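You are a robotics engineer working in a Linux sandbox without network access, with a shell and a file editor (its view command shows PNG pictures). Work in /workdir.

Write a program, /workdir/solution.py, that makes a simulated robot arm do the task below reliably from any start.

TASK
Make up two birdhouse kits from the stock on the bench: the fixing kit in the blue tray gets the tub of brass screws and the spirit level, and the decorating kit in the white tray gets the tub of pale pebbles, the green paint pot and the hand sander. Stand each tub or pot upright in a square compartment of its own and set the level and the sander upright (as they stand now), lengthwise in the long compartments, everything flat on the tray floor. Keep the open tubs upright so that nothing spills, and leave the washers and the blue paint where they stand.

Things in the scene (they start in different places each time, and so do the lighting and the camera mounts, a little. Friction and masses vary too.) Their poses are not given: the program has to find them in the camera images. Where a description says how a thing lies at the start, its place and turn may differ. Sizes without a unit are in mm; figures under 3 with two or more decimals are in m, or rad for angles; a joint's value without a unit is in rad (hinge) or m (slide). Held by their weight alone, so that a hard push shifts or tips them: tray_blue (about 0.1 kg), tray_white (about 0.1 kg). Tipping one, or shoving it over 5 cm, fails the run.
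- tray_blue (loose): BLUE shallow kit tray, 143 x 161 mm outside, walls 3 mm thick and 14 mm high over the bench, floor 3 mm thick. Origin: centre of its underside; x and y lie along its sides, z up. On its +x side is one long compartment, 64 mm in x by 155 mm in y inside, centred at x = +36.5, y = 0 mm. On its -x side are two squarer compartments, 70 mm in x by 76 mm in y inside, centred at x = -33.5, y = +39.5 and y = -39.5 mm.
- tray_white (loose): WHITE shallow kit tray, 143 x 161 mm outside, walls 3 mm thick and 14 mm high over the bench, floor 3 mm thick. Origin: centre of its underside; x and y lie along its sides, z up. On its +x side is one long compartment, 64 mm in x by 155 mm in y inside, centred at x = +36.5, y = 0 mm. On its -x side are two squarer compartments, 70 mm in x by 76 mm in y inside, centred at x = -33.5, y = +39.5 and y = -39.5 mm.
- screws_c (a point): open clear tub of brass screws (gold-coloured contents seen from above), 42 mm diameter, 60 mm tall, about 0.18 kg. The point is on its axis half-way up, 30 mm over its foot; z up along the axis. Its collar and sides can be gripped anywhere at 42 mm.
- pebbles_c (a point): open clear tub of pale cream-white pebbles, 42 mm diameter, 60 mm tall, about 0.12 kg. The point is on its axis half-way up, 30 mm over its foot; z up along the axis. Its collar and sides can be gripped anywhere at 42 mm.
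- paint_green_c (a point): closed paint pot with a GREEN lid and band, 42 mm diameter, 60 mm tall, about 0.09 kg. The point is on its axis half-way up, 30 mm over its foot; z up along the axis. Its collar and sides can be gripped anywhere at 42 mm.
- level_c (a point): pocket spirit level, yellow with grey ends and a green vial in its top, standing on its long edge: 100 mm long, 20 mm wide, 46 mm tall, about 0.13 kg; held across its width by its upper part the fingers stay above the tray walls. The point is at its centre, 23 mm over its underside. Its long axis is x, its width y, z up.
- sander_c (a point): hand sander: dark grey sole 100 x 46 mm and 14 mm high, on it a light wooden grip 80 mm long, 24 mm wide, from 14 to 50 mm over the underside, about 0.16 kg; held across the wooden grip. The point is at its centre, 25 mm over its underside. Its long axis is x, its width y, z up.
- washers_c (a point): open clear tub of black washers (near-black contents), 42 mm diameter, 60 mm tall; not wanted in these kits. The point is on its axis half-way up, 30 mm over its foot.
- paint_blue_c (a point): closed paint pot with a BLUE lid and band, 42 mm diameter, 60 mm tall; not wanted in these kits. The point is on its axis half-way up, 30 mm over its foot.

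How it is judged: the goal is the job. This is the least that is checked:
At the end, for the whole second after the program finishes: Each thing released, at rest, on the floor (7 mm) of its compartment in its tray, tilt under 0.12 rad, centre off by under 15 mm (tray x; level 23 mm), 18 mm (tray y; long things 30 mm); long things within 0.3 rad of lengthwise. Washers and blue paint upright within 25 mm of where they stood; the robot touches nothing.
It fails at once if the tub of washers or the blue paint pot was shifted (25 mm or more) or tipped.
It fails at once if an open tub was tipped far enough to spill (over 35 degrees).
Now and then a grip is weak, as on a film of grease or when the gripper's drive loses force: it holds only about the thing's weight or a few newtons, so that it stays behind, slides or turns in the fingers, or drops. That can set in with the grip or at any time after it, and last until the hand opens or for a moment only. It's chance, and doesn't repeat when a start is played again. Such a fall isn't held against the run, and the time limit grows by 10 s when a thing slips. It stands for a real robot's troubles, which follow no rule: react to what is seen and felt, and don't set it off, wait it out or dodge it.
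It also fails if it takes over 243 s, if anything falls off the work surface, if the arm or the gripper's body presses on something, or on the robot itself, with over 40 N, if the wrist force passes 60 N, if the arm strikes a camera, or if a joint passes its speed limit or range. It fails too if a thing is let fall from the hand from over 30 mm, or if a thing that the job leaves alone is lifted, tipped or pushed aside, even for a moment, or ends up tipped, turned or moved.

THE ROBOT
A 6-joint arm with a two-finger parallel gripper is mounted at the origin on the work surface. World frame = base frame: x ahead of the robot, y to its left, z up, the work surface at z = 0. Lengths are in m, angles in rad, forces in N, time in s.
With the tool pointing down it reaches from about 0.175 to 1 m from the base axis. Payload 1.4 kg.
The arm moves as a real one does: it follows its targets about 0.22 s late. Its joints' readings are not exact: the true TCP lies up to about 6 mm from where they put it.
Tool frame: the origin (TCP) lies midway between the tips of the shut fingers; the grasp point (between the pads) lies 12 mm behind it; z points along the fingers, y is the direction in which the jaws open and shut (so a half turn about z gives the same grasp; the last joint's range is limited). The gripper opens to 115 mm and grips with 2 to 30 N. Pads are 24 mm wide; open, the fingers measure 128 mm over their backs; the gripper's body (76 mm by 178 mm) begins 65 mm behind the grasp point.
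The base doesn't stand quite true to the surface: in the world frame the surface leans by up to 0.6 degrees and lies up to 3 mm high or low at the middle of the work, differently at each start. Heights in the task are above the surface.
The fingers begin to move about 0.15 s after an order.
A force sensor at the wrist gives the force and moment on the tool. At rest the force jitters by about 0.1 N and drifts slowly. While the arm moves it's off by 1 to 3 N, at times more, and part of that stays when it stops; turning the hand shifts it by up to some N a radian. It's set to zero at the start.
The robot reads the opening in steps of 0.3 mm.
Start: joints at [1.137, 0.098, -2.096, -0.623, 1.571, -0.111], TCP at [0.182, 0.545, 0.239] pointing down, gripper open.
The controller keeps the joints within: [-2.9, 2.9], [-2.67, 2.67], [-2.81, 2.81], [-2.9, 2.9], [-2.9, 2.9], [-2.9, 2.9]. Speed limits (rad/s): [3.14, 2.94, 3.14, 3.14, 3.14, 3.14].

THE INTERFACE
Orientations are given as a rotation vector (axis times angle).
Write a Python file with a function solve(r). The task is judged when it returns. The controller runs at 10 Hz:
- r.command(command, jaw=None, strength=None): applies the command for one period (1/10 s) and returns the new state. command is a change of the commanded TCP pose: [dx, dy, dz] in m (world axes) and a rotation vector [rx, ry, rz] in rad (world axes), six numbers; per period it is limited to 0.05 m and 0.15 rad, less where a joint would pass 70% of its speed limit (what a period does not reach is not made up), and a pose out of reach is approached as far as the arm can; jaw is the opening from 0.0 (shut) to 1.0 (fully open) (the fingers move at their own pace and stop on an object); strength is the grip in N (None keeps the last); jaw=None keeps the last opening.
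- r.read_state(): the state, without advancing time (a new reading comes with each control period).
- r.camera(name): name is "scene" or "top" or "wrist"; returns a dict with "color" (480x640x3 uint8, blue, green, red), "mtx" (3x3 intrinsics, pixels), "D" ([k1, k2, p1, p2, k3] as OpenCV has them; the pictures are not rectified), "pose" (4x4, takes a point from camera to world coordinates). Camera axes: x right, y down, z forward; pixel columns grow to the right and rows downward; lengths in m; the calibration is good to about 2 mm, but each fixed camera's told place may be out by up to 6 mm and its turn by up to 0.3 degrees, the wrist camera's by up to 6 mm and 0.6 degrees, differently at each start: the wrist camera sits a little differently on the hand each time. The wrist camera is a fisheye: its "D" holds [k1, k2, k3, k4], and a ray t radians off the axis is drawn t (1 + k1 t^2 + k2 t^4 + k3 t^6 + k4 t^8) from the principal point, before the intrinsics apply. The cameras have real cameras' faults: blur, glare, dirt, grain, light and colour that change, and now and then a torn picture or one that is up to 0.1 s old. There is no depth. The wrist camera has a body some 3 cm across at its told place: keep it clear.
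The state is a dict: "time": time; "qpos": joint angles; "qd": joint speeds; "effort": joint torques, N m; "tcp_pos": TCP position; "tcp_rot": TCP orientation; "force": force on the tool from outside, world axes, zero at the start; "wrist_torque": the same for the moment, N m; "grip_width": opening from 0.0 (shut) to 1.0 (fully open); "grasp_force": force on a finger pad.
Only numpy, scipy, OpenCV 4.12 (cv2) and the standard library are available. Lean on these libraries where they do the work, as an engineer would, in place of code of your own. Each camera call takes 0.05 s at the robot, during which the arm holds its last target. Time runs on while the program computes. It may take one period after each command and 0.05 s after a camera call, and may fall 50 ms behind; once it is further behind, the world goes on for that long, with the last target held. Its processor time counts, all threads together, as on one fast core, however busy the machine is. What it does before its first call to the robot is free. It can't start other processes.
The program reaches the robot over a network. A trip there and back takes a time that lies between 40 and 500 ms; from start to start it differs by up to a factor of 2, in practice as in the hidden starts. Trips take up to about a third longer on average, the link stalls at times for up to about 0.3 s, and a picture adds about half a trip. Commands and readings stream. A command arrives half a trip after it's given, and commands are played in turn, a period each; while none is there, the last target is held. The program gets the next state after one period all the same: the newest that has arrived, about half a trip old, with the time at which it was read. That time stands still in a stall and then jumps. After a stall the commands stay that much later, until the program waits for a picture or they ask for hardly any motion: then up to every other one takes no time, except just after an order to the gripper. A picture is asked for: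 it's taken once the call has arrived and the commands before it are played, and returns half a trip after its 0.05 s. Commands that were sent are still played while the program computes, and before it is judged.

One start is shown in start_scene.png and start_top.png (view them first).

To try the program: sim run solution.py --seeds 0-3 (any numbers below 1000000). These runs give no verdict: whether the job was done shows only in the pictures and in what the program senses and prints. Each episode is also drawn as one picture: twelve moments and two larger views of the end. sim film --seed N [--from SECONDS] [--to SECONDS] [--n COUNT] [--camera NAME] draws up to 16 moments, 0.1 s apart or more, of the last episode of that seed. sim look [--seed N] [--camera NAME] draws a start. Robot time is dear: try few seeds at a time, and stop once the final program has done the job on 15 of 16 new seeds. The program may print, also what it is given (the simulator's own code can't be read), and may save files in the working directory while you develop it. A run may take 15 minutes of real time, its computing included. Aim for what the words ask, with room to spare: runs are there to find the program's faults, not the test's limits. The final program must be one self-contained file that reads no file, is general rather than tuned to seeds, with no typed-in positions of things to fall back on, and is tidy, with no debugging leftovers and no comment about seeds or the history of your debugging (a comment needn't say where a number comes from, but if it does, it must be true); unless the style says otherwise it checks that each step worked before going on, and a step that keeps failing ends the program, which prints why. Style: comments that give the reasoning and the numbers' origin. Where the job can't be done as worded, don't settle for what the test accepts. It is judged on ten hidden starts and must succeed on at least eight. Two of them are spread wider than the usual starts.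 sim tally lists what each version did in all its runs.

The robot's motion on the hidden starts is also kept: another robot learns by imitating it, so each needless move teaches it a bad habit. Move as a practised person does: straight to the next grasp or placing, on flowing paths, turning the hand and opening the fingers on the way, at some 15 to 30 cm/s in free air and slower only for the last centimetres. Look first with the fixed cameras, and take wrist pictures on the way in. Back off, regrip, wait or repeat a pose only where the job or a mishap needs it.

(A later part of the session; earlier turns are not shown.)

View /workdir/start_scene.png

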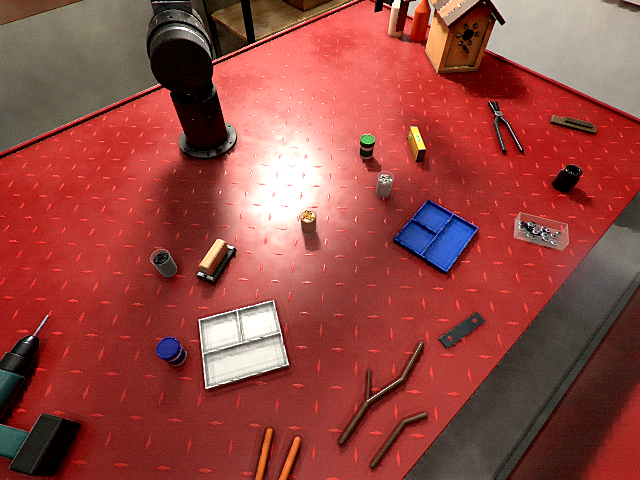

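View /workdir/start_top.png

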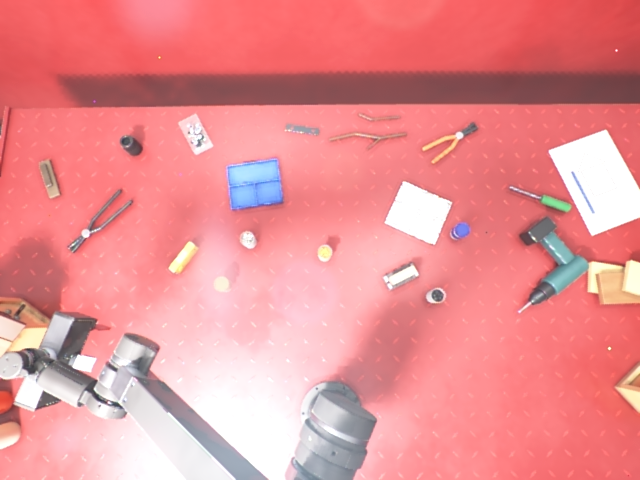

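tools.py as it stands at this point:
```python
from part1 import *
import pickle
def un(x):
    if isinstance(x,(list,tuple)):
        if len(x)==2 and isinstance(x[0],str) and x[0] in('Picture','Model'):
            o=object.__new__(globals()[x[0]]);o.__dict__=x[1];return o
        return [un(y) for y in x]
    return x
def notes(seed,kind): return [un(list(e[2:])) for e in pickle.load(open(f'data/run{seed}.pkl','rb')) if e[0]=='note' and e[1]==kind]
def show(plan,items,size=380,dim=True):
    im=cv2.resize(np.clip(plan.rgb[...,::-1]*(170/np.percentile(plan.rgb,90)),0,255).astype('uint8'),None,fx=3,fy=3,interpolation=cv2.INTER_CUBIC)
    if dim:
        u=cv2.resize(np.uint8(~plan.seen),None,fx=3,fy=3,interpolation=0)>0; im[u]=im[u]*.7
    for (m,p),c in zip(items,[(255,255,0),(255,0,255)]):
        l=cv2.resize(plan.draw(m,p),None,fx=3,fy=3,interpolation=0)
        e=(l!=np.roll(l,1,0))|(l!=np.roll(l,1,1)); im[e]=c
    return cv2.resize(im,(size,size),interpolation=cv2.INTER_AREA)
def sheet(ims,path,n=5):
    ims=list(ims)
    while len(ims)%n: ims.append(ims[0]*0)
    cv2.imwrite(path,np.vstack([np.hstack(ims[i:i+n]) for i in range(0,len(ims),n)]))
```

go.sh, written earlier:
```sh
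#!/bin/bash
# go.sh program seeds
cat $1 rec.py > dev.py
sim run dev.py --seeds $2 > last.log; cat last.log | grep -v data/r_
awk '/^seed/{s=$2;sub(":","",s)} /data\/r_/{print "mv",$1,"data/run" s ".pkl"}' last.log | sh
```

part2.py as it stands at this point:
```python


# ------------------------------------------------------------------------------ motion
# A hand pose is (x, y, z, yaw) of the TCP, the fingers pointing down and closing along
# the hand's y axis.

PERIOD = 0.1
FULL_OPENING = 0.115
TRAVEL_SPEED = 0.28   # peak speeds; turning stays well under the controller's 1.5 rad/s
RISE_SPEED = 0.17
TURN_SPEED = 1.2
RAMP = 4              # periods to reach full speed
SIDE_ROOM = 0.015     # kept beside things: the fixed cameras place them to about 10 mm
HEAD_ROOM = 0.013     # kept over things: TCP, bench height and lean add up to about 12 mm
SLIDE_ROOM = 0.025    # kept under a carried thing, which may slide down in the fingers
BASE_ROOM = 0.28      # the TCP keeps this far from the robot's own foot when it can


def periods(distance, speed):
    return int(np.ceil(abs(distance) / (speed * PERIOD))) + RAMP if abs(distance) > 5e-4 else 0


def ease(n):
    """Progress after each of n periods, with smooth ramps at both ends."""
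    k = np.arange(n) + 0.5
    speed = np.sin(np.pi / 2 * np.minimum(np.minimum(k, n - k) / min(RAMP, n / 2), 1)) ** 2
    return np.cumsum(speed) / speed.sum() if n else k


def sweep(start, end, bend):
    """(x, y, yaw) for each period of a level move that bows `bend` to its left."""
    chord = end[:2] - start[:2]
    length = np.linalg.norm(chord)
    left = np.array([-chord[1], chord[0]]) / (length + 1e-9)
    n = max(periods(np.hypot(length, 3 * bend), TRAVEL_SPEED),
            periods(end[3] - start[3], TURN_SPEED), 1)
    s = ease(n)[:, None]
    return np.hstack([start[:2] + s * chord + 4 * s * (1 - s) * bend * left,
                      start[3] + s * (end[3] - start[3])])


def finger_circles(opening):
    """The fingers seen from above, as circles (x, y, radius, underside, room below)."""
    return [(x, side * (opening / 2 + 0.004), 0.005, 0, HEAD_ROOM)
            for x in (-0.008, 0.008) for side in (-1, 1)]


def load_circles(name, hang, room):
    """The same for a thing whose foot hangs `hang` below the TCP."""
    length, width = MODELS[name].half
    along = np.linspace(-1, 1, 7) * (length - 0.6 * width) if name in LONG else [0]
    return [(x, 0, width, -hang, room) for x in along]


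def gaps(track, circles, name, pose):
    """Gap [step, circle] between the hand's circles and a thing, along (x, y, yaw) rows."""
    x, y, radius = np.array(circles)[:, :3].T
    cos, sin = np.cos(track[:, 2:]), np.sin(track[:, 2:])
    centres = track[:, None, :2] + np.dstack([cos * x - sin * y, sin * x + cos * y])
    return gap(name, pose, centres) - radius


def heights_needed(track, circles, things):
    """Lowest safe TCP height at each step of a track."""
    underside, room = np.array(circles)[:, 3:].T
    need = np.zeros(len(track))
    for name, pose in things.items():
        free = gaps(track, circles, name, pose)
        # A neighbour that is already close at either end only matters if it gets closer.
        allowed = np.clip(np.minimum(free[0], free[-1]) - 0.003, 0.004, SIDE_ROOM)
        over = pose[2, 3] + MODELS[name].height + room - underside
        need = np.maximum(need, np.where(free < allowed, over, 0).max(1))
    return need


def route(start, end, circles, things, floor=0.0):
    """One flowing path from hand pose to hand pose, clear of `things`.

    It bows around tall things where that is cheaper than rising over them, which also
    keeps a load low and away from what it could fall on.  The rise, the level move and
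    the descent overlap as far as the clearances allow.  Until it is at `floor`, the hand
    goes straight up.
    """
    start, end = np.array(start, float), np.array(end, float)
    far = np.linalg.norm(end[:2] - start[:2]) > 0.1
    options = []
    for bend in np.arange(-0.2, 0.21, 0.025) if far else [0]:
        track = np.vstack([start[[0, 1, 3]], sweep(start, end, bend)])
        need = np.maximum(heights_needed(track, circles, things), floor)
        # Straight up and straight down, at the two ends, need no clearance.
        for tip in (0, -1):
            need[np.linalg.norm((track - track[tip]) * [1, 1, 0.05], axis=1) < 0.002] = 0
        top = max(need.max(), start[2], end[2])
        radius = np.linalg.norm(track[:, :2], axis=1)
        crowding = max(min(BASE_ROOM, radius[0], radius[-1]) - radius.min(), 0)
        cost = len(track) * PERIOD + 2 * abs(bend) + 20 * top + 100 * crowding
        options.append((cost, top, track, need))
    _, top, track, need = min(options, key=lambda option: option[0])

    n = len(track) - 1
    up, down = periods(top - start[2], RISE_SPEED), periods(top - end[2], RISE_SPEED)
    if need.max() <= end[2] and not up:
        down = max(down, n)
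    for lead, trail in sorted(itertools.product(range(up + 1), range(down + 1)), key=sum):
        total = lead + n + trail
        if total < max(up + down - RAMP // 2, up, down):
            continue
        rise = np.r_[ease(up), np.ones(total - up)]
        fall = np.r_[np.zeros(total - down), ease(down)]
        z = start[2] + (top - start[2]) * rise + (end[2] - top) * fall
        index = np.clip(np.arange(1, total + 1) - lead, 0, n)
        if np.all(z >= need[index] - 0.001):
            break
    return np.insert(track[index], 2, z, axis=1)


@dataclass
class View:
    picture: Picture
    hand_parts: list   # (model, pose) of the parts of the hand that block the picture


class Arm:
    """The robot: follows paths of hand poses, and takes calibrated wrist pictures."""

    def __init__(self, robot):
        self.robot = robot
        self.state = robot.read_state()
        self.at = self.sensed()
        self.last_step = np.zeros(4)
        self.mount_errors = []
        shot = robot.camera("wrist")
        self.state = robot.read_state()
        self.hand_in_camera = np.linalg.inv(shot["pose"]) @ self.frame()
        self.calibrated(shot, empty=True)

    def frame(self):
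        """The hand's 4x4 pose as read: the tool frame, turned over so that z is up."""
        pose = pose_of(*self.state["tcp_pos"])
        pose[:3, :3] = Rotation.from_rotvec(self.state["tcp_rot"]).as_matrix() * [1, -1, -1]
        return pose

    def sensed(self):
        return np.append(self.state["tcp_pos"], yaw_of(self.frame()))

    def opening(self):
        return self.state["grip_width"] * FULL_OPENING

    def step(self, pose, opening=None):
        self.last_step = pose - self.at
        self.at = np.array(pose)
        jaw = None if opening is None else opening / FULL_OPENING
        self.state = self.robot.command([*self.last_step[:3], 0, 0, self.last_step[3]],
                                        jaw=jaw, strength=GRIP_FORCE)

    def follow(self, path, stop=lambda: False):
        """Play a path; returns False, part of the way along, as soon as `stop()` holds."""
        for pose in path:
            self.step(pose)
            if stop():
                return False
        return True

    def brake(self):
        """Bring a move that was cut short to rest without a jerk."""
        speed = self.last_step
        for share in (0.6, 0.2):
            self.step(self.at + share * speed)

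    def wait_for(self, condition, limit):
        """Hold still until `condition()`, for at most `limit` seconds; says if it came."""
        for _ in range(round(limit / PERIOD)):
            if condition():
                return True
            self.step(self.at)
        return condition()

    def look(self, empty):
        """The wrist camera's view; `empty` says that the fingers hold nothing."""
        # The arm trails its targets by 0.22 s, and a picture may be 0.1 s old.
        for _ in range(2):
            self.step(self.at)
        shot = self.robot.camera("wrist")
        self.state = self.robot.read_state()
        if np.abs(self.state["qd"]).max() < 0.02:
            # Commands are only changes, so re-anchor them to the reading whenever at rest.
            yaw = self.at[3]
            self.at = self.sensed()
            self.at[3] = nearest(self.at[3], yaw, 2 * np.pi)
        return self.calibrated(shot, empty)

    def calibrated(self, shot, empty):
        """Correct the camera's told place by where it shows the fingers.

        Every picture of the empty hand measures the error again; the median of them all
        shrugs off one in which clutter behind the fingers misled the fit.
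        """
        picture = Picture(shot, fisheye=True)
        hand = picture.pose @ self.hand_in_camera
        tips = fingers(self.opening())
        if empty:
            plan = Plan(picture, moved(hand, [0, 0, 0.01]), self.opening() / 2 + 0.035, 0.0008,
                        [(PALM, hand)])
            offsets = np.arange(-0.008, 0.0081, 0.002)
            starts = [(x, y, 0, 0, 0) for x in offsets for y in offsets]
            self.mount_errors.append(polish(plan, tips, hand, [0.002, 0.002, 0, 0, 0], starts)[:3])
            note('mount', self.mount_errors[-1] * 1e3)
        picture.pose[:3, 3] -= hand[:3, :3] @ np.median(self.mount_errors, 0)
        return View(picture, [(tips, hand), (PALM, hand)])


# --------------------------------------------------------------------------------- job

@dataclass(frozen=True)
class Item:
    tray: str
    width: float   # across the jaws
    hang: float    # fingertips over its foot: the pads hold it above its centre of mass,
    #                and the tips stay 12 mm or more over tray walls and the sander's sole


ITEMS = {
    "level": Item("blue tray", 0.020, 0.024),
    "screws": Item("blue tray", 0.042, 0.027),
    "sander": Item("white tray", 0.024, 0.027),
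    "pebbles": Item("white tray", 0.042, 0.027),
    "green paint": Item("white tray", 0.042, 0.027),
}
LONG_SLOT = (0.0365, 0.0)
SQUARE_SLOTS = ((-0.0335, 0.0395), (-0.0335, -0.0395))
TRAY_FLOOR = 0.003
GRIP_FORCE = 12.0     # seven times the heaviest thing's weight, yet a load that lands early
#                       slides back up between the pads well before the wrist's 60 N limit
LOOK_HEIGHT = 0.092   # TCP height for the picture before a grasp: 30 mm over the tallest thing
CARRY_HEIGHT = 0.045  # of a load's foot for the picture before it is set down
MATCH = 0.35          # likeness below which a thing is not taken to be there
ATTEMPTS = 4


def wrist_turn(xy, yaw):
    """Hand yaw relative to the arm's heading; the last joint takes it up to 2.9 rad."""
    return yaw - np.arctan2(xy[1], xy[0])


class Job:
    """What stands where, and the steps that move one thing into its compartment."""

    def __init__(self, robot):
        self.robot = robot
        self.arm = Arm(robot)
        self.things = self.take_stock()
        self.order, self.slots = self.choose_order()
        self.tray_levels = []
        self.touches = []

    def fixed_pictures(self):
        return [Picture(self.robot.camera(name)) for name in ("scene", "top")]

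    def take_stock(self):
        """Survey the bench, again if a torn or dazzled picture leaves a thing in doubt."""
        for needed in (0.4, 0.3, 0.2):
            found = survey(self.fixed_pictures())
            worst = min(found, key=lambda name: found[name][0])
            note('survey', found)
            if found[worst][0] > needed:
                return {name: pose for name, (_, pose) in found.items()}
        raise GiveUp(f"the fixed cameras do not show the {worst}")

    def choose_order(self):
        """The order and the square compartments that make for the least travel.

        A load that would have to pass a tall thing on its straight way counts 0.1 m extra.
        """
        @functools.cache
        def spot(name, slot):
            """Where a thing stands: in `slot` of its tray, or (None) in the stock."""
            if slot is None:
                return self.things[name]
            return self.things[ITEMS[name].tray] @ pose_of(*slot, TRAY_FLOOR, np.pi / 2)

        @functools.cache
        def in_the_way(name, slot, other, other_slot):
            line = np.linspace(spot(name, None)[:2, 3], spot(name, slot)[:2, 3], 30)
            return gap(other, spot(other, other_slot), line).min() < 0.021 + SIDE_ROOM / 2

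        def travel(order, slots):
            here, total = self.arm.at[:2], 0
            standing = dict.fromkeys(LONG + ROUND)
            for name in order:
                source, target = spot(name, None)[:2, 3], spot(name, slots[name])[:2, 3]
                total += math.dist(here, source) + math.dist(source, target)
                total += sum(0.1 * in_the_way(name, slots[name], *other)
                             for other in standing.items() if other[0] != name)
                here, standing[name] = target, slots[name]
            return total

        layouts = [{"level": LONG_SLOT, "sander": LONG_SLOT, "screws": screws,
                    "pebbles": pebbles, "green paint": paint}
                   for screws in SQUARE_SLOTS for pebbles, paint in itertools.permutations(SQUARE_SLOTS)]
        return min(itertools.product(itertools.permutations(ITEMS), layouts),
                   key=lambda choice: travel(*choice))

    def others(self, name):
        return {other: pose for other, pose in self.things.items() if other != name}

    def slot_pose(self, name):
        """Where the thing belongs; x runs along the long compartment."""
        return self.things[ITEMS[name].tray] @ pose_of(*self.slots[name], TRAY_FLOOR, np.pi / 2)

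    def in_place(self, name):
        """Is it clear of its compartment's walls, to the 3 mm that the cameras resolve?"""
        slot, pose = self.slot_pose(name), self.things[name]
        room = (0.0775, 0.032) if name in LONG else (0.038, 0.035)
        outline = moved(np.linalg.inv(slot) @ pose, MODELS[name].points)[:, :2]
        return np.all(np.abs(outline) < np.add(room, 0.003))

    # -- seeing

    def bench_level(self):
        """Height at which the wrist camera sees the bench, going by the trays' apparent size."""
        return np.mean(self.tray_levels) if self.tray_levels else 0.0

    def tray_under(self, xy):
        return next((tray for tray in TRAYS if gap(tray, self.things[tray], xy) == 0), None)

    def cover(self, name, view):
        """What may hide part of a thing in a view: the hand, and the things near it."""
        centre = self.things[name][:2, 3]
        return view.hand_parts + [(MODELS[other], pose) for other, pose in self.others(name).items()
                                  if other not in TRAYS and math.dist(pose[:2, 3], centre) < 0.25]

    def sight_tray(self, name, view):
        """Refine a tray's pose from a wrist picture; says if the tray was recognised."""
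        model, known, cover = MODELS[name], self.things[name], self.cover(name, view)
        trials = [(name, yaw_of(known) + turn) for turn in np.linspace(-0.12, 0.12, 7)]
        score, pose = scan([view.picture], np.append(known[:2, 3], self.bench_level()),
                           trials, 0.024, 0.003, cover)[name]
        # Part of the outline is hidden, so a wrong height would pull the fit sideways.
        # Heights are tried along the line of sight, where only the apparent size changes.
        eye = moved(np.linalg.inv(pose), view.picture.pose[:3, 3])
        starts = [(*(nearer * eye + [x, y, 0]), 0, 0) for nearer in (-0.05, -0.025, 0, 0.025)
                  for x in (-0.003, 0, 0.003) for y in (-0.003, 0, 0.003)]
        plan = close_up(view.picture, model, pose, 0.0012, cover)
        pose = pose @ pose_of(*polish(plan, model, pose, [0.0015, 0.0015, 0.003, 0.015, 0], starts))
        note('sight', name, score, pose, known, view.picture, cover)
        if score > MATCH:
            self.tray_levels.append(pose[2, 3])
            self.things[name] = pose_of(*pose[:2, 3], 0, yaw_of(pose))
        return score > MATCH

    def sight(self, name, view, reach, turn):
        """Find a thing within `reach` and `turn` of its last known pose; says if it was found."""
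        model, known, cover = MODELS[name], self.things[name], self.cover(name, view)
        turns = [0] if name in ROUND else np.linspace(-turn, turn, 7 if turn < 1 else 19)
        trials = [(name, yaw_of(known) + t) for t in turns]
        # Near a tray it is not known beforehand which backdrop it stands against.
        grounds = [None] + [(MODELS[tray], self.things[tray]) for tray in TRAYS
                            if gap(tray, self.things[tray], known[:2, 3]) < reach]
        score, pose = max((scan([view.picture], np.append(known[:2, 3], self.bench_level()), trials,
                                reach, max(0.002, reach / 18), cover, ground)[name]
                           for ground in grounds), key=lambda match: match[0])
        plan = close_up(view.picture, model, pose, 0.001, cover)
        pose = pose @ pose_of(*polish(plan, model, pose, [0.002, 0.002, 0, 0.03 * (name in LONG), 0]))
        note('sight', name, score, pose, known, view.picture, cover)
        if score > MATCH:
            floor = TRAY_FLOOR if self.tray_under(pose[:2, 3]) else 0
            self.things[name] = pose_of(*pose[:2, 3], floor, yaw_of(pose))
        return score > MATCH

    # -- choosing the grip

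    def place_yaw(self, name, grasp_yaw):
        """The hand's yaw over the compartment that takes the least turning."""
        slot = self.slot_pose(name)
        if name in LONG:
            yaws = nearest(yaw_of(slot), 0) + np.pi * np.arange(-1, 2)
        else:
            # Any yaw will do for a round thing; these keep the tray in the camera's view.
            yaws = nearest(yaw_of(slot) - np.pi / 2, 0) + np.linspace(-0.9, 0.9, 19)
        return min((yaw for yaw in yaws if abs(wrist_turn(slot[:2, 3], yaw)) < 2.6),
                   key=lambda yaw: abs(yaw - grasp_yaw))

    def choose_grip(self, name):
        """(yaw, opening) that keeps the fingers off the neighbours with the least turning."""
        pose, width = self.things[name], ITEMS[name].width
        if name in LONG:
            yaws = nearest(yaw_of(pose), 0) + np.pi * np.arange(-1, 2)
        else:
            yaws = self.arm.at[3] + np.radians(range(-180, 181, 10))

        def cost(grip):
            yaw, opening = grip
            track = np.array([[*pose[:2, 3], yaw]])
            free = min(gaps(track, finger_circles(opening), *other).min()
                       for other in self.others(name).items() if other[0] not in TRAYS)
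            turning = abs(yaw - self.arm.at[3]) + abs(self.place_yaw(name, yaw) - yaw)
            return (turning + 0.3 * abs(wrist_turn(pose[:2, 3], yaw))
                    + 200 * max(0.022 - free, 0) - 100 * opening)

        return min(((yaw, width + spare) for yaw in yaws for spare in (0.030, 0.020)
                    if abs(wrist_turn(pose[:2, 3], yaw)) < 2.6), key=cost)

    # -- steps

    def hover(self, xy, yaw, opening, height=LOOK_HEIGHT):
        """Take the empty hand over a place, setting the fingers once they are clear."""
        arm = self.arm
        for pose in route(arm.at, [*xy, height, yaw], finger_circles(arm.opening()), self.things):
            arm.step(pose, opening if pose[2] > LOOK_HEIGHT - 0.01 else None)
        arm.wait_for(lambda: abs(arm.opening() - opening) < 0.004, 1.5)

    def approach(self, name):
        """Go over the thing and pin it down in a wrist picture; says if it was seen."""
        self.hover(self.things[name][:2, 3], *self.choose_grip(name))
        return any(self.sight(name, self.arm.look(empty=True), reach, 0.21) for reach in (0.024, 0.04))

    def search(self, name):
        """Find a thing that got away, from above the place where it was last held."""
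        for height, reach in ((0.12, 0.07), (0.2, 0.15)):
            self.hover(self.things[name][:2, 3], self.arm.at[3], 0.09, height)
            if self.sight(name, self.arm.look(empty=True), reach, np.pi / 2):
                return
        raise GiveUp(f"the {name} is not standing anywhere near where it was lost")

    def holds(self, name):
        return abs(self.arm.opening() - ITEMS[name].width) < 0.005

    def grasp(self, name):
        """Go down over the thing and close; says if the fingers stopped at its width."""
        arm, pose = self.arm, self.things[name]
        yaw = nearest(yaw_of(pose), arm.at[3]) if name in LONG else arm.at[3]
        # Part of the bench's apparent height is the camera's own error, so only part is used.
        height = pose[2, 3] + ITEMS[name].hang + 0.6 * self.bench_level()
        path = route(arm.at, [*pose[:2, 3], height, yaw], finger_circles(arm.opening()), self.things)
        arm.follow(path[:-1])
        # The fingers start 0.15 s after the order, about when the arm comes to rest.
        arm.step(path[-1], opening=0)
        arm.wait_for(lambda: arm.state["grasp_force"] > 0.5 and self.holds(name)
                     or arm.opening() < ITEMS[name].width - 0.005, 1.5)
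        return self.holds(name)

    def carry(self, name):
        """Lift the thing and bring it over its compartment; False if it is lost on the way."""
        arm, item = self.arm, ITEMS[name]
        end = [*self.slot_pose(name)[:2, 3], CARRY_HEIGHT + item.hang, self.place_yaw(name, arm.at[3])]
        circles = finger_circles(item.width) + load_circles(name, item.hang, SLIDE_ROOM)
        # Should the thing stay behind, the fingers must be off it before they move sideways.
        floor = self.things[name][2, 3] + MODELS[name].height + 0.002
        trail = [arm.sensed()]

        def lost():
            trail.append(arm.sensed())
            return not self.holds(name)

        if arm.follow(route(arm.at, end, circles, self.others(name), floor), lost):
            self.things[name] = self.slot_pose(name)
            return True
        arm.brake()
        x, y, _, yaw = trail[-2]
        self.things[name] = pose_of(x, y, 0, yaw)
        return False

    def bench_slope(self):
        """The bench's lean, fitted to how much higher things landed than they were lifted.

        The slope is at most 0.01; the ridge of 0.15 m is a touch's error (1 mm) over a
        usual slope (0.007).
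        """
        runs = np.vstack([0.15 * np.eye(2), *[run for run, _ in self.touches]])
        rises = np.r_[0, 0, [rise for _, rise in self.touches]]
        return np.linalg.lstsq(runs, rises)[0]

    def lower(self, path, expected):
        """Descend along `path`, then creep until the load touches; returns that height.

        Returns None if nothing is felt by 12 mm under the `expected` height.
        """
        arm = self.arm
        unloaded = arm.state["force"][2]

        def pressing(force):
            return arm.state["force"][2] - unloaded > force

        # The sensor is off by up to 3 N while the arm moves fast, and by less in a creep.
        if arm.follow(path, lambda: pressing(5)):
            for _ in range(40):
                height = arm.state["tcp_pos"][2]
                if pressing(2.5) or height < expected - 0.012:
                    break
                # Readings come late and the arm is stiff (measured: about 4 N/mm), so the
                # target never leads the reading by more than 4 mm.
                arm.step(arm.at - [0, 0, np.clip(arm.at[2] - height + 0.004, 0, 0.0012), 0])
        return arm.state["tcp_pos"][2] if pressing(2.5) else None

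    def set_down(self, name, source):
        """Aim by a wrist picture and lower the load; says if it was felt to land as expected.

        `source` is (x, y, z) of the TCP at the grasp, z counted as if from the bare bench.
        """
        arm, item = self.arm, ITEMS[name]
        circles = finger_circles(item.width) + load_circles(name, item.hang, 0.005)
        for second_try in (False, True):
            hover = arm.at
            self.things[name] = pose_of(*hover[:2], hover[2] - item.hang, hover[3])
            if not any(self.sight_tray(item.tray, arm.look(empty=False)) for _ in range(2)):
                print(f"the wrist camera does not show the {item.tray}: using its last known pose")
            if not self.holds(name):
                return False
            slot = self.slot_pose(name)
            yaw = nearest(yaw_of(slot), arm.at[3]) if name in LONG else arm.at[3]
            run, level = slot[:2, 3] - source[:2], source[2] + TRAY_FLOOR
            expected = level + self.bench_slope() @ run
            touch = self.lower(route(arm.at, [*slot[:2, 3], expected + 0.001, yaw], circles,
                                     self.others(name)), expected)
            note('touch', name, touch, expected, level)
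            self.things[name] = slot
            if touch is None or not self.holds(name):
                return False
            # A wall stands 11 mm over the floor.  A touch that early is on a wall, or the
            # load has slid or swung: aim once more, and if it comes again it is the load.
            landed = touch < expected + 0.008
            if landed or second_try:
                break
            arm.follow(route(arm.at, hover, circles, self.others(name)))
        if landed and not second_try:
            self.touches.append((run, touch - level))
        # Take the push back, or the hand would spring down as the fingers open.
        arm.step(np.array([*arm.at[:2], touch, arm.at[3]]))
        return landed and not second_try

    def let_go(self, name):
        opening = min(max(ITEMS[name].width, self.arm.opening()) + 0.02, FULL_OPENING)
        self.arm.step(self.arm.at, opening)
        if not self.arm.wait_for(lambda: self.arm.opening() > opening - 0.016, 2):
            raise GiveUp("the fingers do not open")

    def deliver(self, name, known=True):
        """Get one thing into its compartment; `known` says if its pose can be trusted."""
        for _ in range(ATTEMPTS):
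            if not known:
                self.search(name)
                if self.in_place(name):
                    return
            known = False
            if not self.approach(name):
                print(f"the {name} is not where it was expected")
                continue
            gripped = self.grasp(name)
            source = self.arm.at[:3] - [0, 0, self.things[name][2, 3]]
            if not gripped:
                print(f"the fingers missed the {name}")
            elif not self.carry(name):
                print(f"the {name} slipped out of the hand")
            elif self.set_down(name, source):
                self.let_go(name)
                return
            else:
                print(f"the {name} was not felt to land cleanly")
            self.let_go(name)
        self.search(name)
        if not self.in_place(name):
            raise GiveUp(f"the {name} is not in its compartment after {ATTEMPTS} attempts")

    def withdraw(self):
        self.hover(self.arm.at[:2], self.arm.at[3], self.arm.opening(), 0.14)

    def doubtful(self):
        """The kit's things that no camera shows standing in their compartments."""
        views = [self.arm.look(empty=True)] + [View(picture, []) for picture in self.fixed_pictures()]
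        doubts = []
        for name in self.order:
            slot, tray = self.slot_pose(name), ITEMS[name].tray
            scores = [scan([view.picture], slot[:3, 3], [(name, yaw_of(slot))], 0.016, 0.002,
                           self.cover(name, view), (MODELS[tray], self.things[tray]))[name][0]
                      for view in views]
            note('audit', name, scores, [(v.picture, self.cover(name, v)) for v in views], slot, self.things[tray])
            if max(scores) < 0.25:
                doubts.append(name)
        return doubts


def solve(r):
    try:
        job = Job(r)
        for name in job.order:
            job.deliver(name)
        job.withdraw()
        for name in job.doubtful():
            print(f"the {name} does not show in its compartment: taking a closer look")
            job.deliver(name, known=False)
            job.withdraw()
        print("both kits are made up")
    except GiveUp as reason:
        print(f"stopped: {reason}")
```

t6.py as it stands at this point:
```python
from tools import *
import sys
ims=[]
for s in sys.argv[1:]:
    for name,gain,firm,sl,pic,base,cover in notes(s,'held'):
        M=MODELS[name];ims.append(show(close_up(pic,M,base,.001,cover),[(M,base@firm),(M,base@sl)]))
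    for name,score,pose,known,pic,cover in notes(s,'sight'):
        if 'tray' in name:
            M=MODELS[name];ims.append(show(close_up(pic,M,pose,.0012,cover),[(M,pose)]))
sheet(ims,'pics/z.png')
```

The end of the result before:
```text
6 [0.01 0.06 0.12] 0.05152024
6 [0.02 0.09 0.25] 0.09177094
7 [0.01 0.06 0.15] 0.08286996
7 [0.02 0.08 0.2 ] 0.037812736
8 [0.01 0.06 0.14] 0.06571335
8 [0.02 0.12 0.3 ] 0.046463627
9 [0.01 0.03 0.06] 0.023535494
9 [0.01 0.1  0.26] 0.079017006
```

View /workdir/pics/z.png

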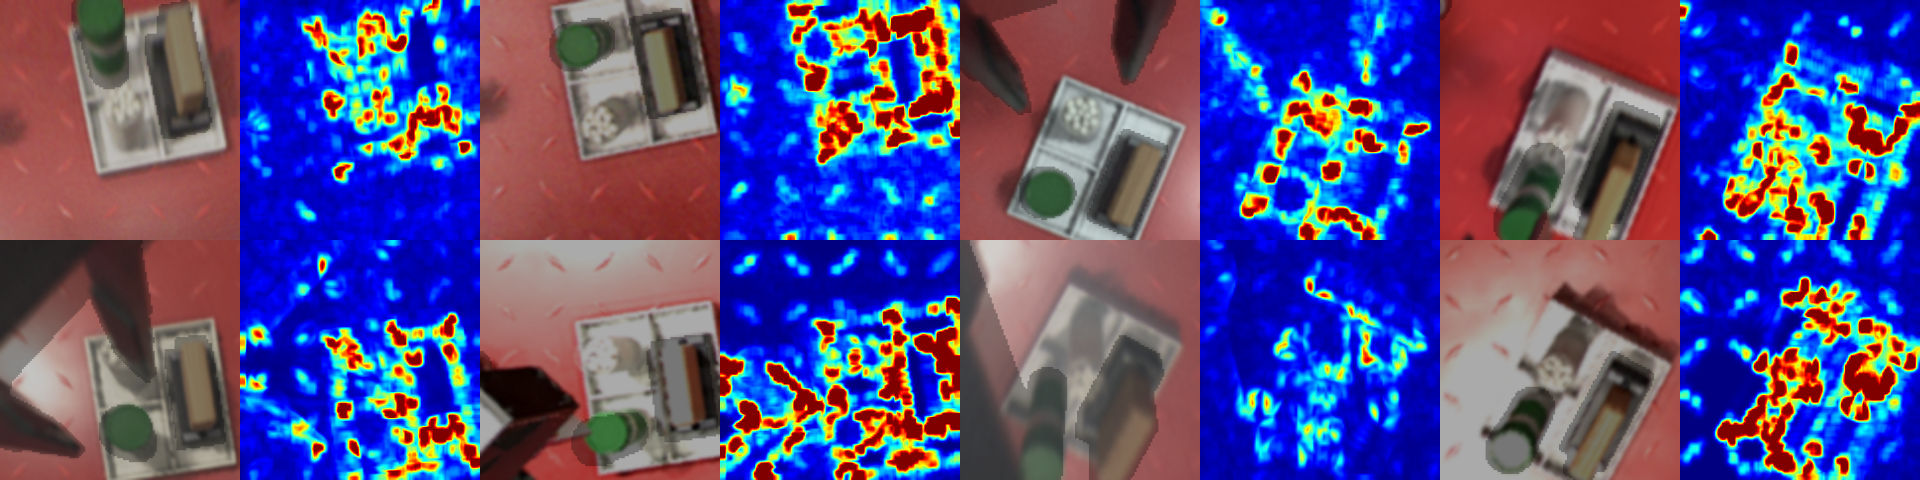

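```bash
cd /workdir; python3 - <<'E'
s=open('part2.py').read()
a=s.index("    def sight(self");b=s.index("    # -- choosing the grip")
s=s[:a]+'''    def match(self, name, view, reach, turn):
        """(score, pose) of the upright thing within `reach` and `turn` of its last known pose."""
        known, cover = self.things[name], self.cover(name, view)
        turns = [0] if name in ROUND else np.linspace(-turn, turn, 7 if turn < 1 else 19)
        trials = [(name, yaw_of(known) + t) for t in turns]
        matches = [(0, known)]
        # Near a tray it is not known beforehand which backdrop it stands against.
        for tray in [None] + [t for t in TRAYS if gap(t, self.things[t], known[:2, 3]) < reach]:
            score, pose = scan([view.picture], np.append(known[:2, 3], self.bench_level()), trials,
                               reach, max(0.002, reach / 18), cover,
                               tray and (MODELS[tray], self.things[tray]))[name]
            if self.tray_under(pose[:2, 3]) == tray:
                matches.append((score, pose))
        return max(matches, key=lambda match: match[0])

    def sight(self, name, view, reach, turn):
        """Update a thing's pose from a wrist picture; says if the thing was recognised."""
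        score, pose = self.match(name, view, reach, turn)
        note('sight', name, score, pose, self.things[name], view.picture, self.cover(name, view))
        if score < MATCH:
            return False
        plan = close_up(view.picture, MODELS[name], pose, 0.001, self.cover(name, view))
        steps = [0.002, 0.002, 0, 0.03 * (name in LONG), 0]
        pose = pose @ pose_of(*polish(plan, MODELS[name], pose, steps))
        floor = TRAY_FLOOR if self.tray_under(pose[:2, 3]) else 0
        self.things[name] = pose_of(*pose[:2, 3], floor, yaw_of(pose))
        return True

    def true_name(self, name, view):
        """What the tub or pot under the hand is, seen close; in doubt the survey stands."""
        place = np.append(self.things[name][:2, 3], self.bench_level())
        seen = scan([view.picture], place, [(other, 0) for other in ROUND], 0.024, 0.002,
                    self.cover(name, view))
        return max(ROUND, key=lambda other: seen[other][0] + 0.1 * (other == name))

    def shows_in_slot(self, name, views):
        """Does any of the views show the thing standing in its compartment?"""
        slot, tray = self.slot_pose(name), ITEMS[name].tray
        scores = [scan([view.picture], slot[:3, 3], [(name, yaw_of(slot))], 0.016, 0.002,
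                       self.cover(name, view), (MODELS[tray], self.things[tray]))[name][0]
                  for view in views]
        note('audit', name, scores, [(v.picture, self.cover(name, v)) for v in views], slot, self.things[tray])
        # Measured: an empty compartment scores under 0.1, pale pebbles on white about 0.3
        # and everything else over 0.5.
        return max(scores) > (0.16 if name == "pebbles" else MATCH)

    def all_views(self):
        return [self.arm.look(empty=True)] + [View(picture, []) for picture in self.fixed_pictures()]

'''+s[b:]
a=s.index("    def approach(self");b=s.index("    def holds(")
s=s[:a]+'''    def approach(self, name):
        """Go over the thing and pin it down in a wrist picture; says if it was seen."""
        self.hover(self.things[name][:2, 3], *self.choose_grip(name))
        return self.sight(name, self.arm.look(empty=True), 0.024, 0.21)

    def first_approach(self, name):
        """The same, making sure on the way that the survey did not mix up two tubs or pots."""
        for _ in range(2):
            self.hover(self.things[name][:2, 3], *self.choose_grip(name))
            view = self.arm.look(empty=True)
            other = self.true_name(name, view) if name in ROUND else name
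            if other == name or self.tray_under(self.things[other][:2, 3]):
                return self.sight(name, view, 0.024, 0.21)
            print(f"what was taken for the {name} is the {other}")
            self.things[name], self.things[other] = self.things[other], self.things[name]
        raise GiveUp(f"the {name} cannot be told from the other tubs and pots")

    def search(self, name):
        """Find a thing that got away, from above the place where it was last known to be."""
        for height, reach in ((LOOK_HEIGHT, 0.07), (0.2, 0.15)):
            self.hover(self.things[name][:2, 3], *self.choose_grip(name), height)
            if self.sight(name, self.arm.look(empty=True), reach, np.pi / 2):
                return
            if self.shows_in_slot(name, self.all_views()):
                self.things[name] = self.slot_pose(name)
                return
        raise GiveUp(f"the {name} is not standing anywhere near where it was lost")

    def ready_to_grasp(self, name):
        """Is the hand so near its place for the grasp that no closer look is needed?"""
        at, (yaw, _) = self.arm.at, self.choose_grip(name)
        return (math.dist(at[:3], [*self.things[name][:2, 3], LOOK_HEIGHT]) < 0.025
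                and abs(yaw - at[3]) < 0.25)

'''+s[b:]
a=s.index("    def deliver(self")
s=s[:a]+'''    def transfer(self, name):
        """Grasp, carry, set down and let go; returns what went wrong, or None."""
        gripped = self.grasp(name)
        source = self.arm.at[:3] - [0, 0, self.things[name][2, 3]]
        if not gripped:
            trouble = "was missed by the fingers"
        elif not self.carry(name):
            return "slipped out of the hand"
        else:
            trouble = None if self.set_down(name, source) else "was not felt to land cleanly"
        self.let_go(name)
        return trouble

    def deliver(self, name):
        """Take one thing from the stock into its compartment."""
        trouble = self.transfer(name) if self.first_approach(name) else "was not where expected"
        if trouble:
            self.recover(name, trouble)

    def recover(self, name, trouble):
        """Find the thing again and repeat the transfer until it is in its compartment."""
        for retries_left in range(RETRIES, -1, -1):
            print(f"the {name} {trouble}")
            self.search(name)
            if self.in_place(name):
                return
            if not retries_left:
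                raise GiveUp(f"the {name} is not in its compartment after {RETRIES} more tries")
            seen = self.ready_to_grasp(name) or self.approach(name)
            trouble = self.transfer(name) if seen else "was not where expected"
            if not trouble:
                return

    def withdraw(self):
        self.hover(self.arm.at[:2], self.arm.at[3], self.arm.opening(), 0.14)

    def run(self):
        for name in self.order:
            self.deliver(name)
        self.withdraw()
        views = self.all_views()
        for name in self.order:
            if not self.shows_in_slot(name, views):
                self.recover(name, "does not show in its compartment")
                self.withdraw()


def solve(r):
    try:
        Job(r).run()
        print("both kits are made up")
    except GiveUp as reason:
        print(f"stopped: {reason}")
'''
s=s.replace("ATTEMPTS = 4","RETRIES = 3").replace("RAMP = 4              #","RAMP = 5              #")
open('part2.py','w').write(s)
E
cat > inject.py <<'E'

# development only: drop the load once per thing, part of the way along
_carry = Job.carry
_dropped = set()
def _carry_drop(self, name):
    if name in _dropped: return _carry(self, name)
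    _dropped.add(name)
    rob = self.arm.robot; cmd = rob.command; k = [0]
    when = int(np.random.default_rng(int(abs(self.arm.at[0]) * 1e5)).integers(4, 16))
    def c(x, jaw=None, strength=None):
        k[0] += 1
        if k[0] == when: jaw = (ITEMS[name].width + .012) / .115; print('INJECT', name, when)
        if k[0] == when + 2: jaw = 0
        return cmd(x, jaw=jaw, strength=strength)
    rob.command = c
    try: return _carry(self, name)
    finally: del rob.command
Job.carry = _carry_drop
_deliver = Job.deliver
def _d(self, name):
    try: _deliver(self, name)
    except GiveUp as e: print('GAVE UP', e)
Job.deliver = _d
E
cat part1.py part2.py > work.py; cat work.py inject.py > work_inj.py; ./go.sh work_inj.py 10-11
```

```text
seed 10: ran (85.76 s, 2.07 s of it while the program computed)
  peaks (forces smoothed over 0.04 s; joint_speed as a share of its limit): {'wrist_N': 21.15, 'joint_speed': 0.46}
  printed:
    survey [0.8  0.83 0.65 0.67 0.76 0.76 0.67 0.75 0.84]
    3.9 sight level 0.66 [-4. -6.  0.] 0.07
    INJECT level 13
    the level slipped out of the hand
    8.9 sight level 0.62 [ 38.9 -23.3   0. ] 0.17
    10.3 sight level 0.50 [ 6.  4. -3.] 0.00
    the level was missed by the fingers
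    14.8 sight level 0.53 [ 3.9 -3.9 -3. ] 0.00
    the level slipped out of the hand
    18.6 sight level 0.52 [ 15.6 -23.3   0. ] 0.52
    20.2 sight level 0.43 [-8. 12. -3.] -0.21
    the level slipped out of the hand
    23.9 sight level 0.51 [ 19.4 -11.7   0. ] 0.52
    GAVE UP the level is not in its compartment after 3 more tries
    25.7 sight screws 0.81 [-4. -4.  0.] 0.00
    INJECT screws 15
    29.3 sight blue tray 0.51 [-1.9  4.5 -7. ] 0.01
    the screws was not felt to land cleanly
    31.0 sight screws 0.69 [ -3.9 -11.7 -52. ] 0.00
    32.7 sight sander 0.87 [-4. -4. -7.] 0.00
    INJECT sander 9
    the sander slipped out of the hand
    37.0 sight sander 0.84 [ 3.9  0.  -7. ] 0.00
    41.6 sight white tray 0.86 [-2.8  0.7 -7.3] 0.01
         touch-exp -3.8 exp-level 0.0
    47.2 sight pebbles 0.78 [ 2.   2.  -7.1] 0.00
    INJECT pebbles 8
    the pebbles slipped out of the hand
    51.9 sight pebbles 0.79 [-11.7   7.8  -7.1] 0.00
    55.9 sight white tray 0.87 [ 0.1  0.2 -6.9] -0.00
         touch-exp 3.1 exp-level 0.3
    60.2 sight green paint 0.82 [ 0.  -2.  -7.1] 0.00
    INJECT green paint 11
    the green paint slipped out of the hand
    65.2 sight green paint 0.48 [62.2 62.2 -7.1] 0.00
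    66.6 sight green paint 0.49 [ 4.   4.  -7.1] 0.00
    the green paint was missed by the fingers
    71.2 sight green paint 0.50 [-3.9  0.  -7.1] 0.00
    the green paint slipped out of the hand
    75.2 sight green paint 0.55 [ 19.4 -15.6  -7.1] 0.00
    76.4 sight green paint 0.55 [ 0.   2.  -7.1] 0.00
    80.0 sight white tray 0.87 [ 0.   0.1 -7.2] 0.01
         touch-exp 3.3 exp-level 1.3
    audit level [0.42 0.5  0.47]
    audit screws [0.6  0.65 0.67]
    audit sander [0.57 0.71 0.13]
    audit pebbles [0.15 0.23 0.05]
    audit green paint [ 0.43  0.34 -0.11]
    both kits are made up
    mount [[-1.6, 3.4], [-2.2, 3.5], [-2.7, 3.0], [-1.8, 2.8], [-2.2, 2.9], [-2.0, 2.9], [-3.1, 3.5], [-8.0, 6.0], [-1.8, 2.7], [-1.9, 2.8], [-8.1, 6.8], [-8.3, 6.8], [-1.7, 3.1], [-1.5, 3.1], [-1.9, 3.4], [-1.5, 3.2], [-1.0, 2.8], [-1.0, 2.9], [-1.2, 3.1], [-0.7, 3.1], [-0.9, 3.0]]
seed 11: stopped at 136.17 s: the program stopped with an error, or used up its computing time (136.17 s, 2.96 s of it while the program computed)
  peaks (forces smoothed over 0.04 s; joint_speed as a share of its limit): {'wrist_N': 47.32, 'joint_speed': 0.41}
  printed:
    Traceback (most recent call last):
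      File "/workdir/dev.py", line 1126, in solve
        _pk.dump(_R.log,open(name,'wb')); print(name)
        ~~~~~~~~^^^^^^^^^^^^^^^^^^^^^^^^
    OSError: [Errno 27] File too large
    survey [0.63 0.73 0.69 0.54 0.76 0.58 0.4  0.68 0.78]
    survey [0.54 0.49 0.45 0.39 0.56 0.54 0.48 0.38 0.78]
    4.7 sight pebbles 0.78 [6. 2. 0.] 0.00
    INJECT pebbles 12
    the pebbles slipped out of the hand
    9.6 sight pebbles 0.62 [  0.  -31.1   0. ] 0.00
    10.7 sight pebbles 0.67 [-2. -2.  0.] 0.00
    15.3 sight white tray 0.81 [ 3.7  4.1 -7.1] 0.01
         touch-exp 1.7 exp-level 0.0
    19.8 sight sander 0.80 [ 4.   6.  -7.1] 0.00
    INJECT sander 9
    the sander slipped out of the hand
    24.2 sight sander 0.78 [ 0.   0.  -7.1] 0.00
    28.1 sight white tray 0.73 [ 0.8  1.5 -9.1] -0.01
         touch-exp 0.5 exp-level 0.9
    32.9 sight screws 0.62 [ 4.   2.  -8.1] 0.00
    INJECT screws 11
    the screws slipped out of the hand
    37.8 sight screws 0.46 [-3.9 66.1 -8.1] 0.00
    39.2 sight screws 0.45 [-4.  22.  -8.1] 0.00
    the screws was missed by the fingers
    44.0 sight screws 0.35 [-31.1  11.7  -8.1] 0.00
    audit screws [-0.17  0.03 -0.  ]
    47.0 sight screws 0.42 [-33.3   8.3  -8.1] 0.00
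    48.8 sight screws 0.35 [ 2.   0.  -8.1] 0.00
    the screws was not where expected
    49.5 sight screws 0.35 [ 0.   0.  -8.1] 0.00
    audit screws [-0.17  0.03  0.01]
    52.5 sight screws 0.42 [ 0.   0.  -8.1] 0.00
    54.3 sight screws 0.35 [ 2.   0.  -8.1] 0.00
    the screws was not where expected
    54.9 sight screws 0.35 [ 3.9  0.  -8.1] 0.00
    audit screws [-0.18  0.03  0.  ]
    57.9 sight screws 0.42 [ 0.   0.  -8.1] 0.00
    GAVE UP the screws is not in its compartment after 3 more tries
    60.8 sight green paint 0.81 [ 2.   4.  -8.1] 0.00
    INJECT green paint 10
    the green paint slipped out of the hand
    65.6 sight green paint 0.31 [ 58.3 -62.2  -8.1] 0.00
    audit green paint [-0.06 -0.04 -0.18]
    68.6 sight green paint 0.43 [ 50.  -91.7  -8.1] 0.00
    70.5 sight green paint 0.44 [ 8.   6.  -8.1] 0.00
    the green paint slipped out of the hand
    74.5 sight green paint 0.36 [-62.2 -42.8  -8.1] 0.00
    75.8 sight green paint 0.42 [-4.  -6.  -8.1] 0.00
    the green paint was missed by the fingers
    80.6 sight green paint 0.43 [ 0.  -7.8 -8.1] 0.00
    the green paint was missed by the fingers
    85.4 sight green paint 0.43 [ 3.9 -3.9 -8.1] 0.00
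    GAVE UP the green paint is not in its compartment after 3 more tries
    87.8 sight level 0.87 [ 2.   2.  -8.1] 0.00
    INJECT level 12
    the level slipped out of the hand
    92.9 sight level 0.51 [11.7  3.9 -8.1] 0.00
    the level was missed by the fingers
    97.0 sight level 0.49 [-3.9 -7.8 -8.1] 0.00
    the level was missed by the fingers
    101.1 sight level 0.50 [ 0.   3.9 -8.1] 0.00
    the level was missed by the fingers
    105.2 sight level 0.48 [-3.9 -3.9 -8.1] 0.00
    GAVE UP the level is not in its compartment after 3 more tries
    audit pebbles [0.13 0.34 0.02]
    audit sander [0.2  0.65 0.46]
    audit screws [-0.06  0.03 -0.2 ]
    the screws does not show in its compartment
    110.0 sight screws 0.63 [  3.9 -11.7  -8.1] 0.00
    the screws slipped out of the hand
    114.1 sight screws 0.60 [-3.9  0.  -8.1] 0.00
    118.9 sight blue tray 0.82 [ 2.4  6.3 -9.7] -0.01
         touch-exp -0.8 exp-level -0.1
    audit green paint [-0.01 -0.04 -0.12]
    the green paint does not show in its compartment
    124.2 sight green paint 0.58 [-11.7  -7.8  -8.6] 0.00
    the green paint slipped out of the hand
    128.3 sight green paint 0.57 [ 0.   0.  -8.6] 0.00
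    the green paint was missed by the fingers
    132.2 sight green paint 0.59 [ 0.   0.  -8.6] 0.00
    the green paint was missed by the fingers
    136.1 sight green paint 0.60 [ 0.   0.  -8.6] 0.00
    stopped: the green paint is not in its compartment after 3 more tries
    mount [[-3.5, -1.9], [-3.6, -2.4], [-1.4, -2.9], [-1.8, -2.7], [-4.5, -1.7], [-5.1, -1.7], [-4.4, -1.4], [-3.5, -2.4], [-2.5, -2.3], [-2.1, -2.6], [-2.2, -2.5], [-2.0, -2.5], [-2.8, -2.7], [-2.7, -2.7], [-2.7, -2.7], [-2.2, -2.6], [-2.7, -2.7], [-2.7, -2.7], [-2.7, -2.7], [-2.8, -2.6], [-2.0, -3.0], [-2.1, -2.3], [-2.1, -2.1], [-2.2, -2.8], [-2.7, -2.8], [-2.9, -2.6], [-3.5, -3.0], [-3.6, -2.9], [-3.0, -2.8], [-3.9, -2.6], [-2.9, -1.9], [-3.1, -1.7], [-3.3, -1.6], [-3.2, -1.5], [-2.3, -2.2], [-2.7, -2.6], [-2.9, -2.3], [-1.6, -1.9], [7.6, 2.1], [6.4, 1.5], [7.7, -2.3]]
seed 10 drawn, picture: /workdir/pics/film_34_10.png
seed 11 drawn, picture: /workdir/pics/film_34_11.png
2 run
```

View /workdir/pics/film_34_10.png

```bash
cd /workdir; rm -f data/r_*; cat > t11.py <<'E'
from tools import *
import sys
ims=[]
for s in sys.argv[1:]:
  for name,score,pose,known,pic,cover in notes(s,'sight'):
    if 'tray' not in name:
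        M=MODELS[name];im=show(Plan(pic,pose[:3,3]+[0,0,.02],.085,.001,cover),[],310);cv2.putText(im,'%s %.2f'%(name,score),(5,20),0,.6,(0,255,255),2);ims.append(im)
sheet(ims,'pics/z.png',6)
E
python3 t11.py 10
```

View /workdir/pics/z.png

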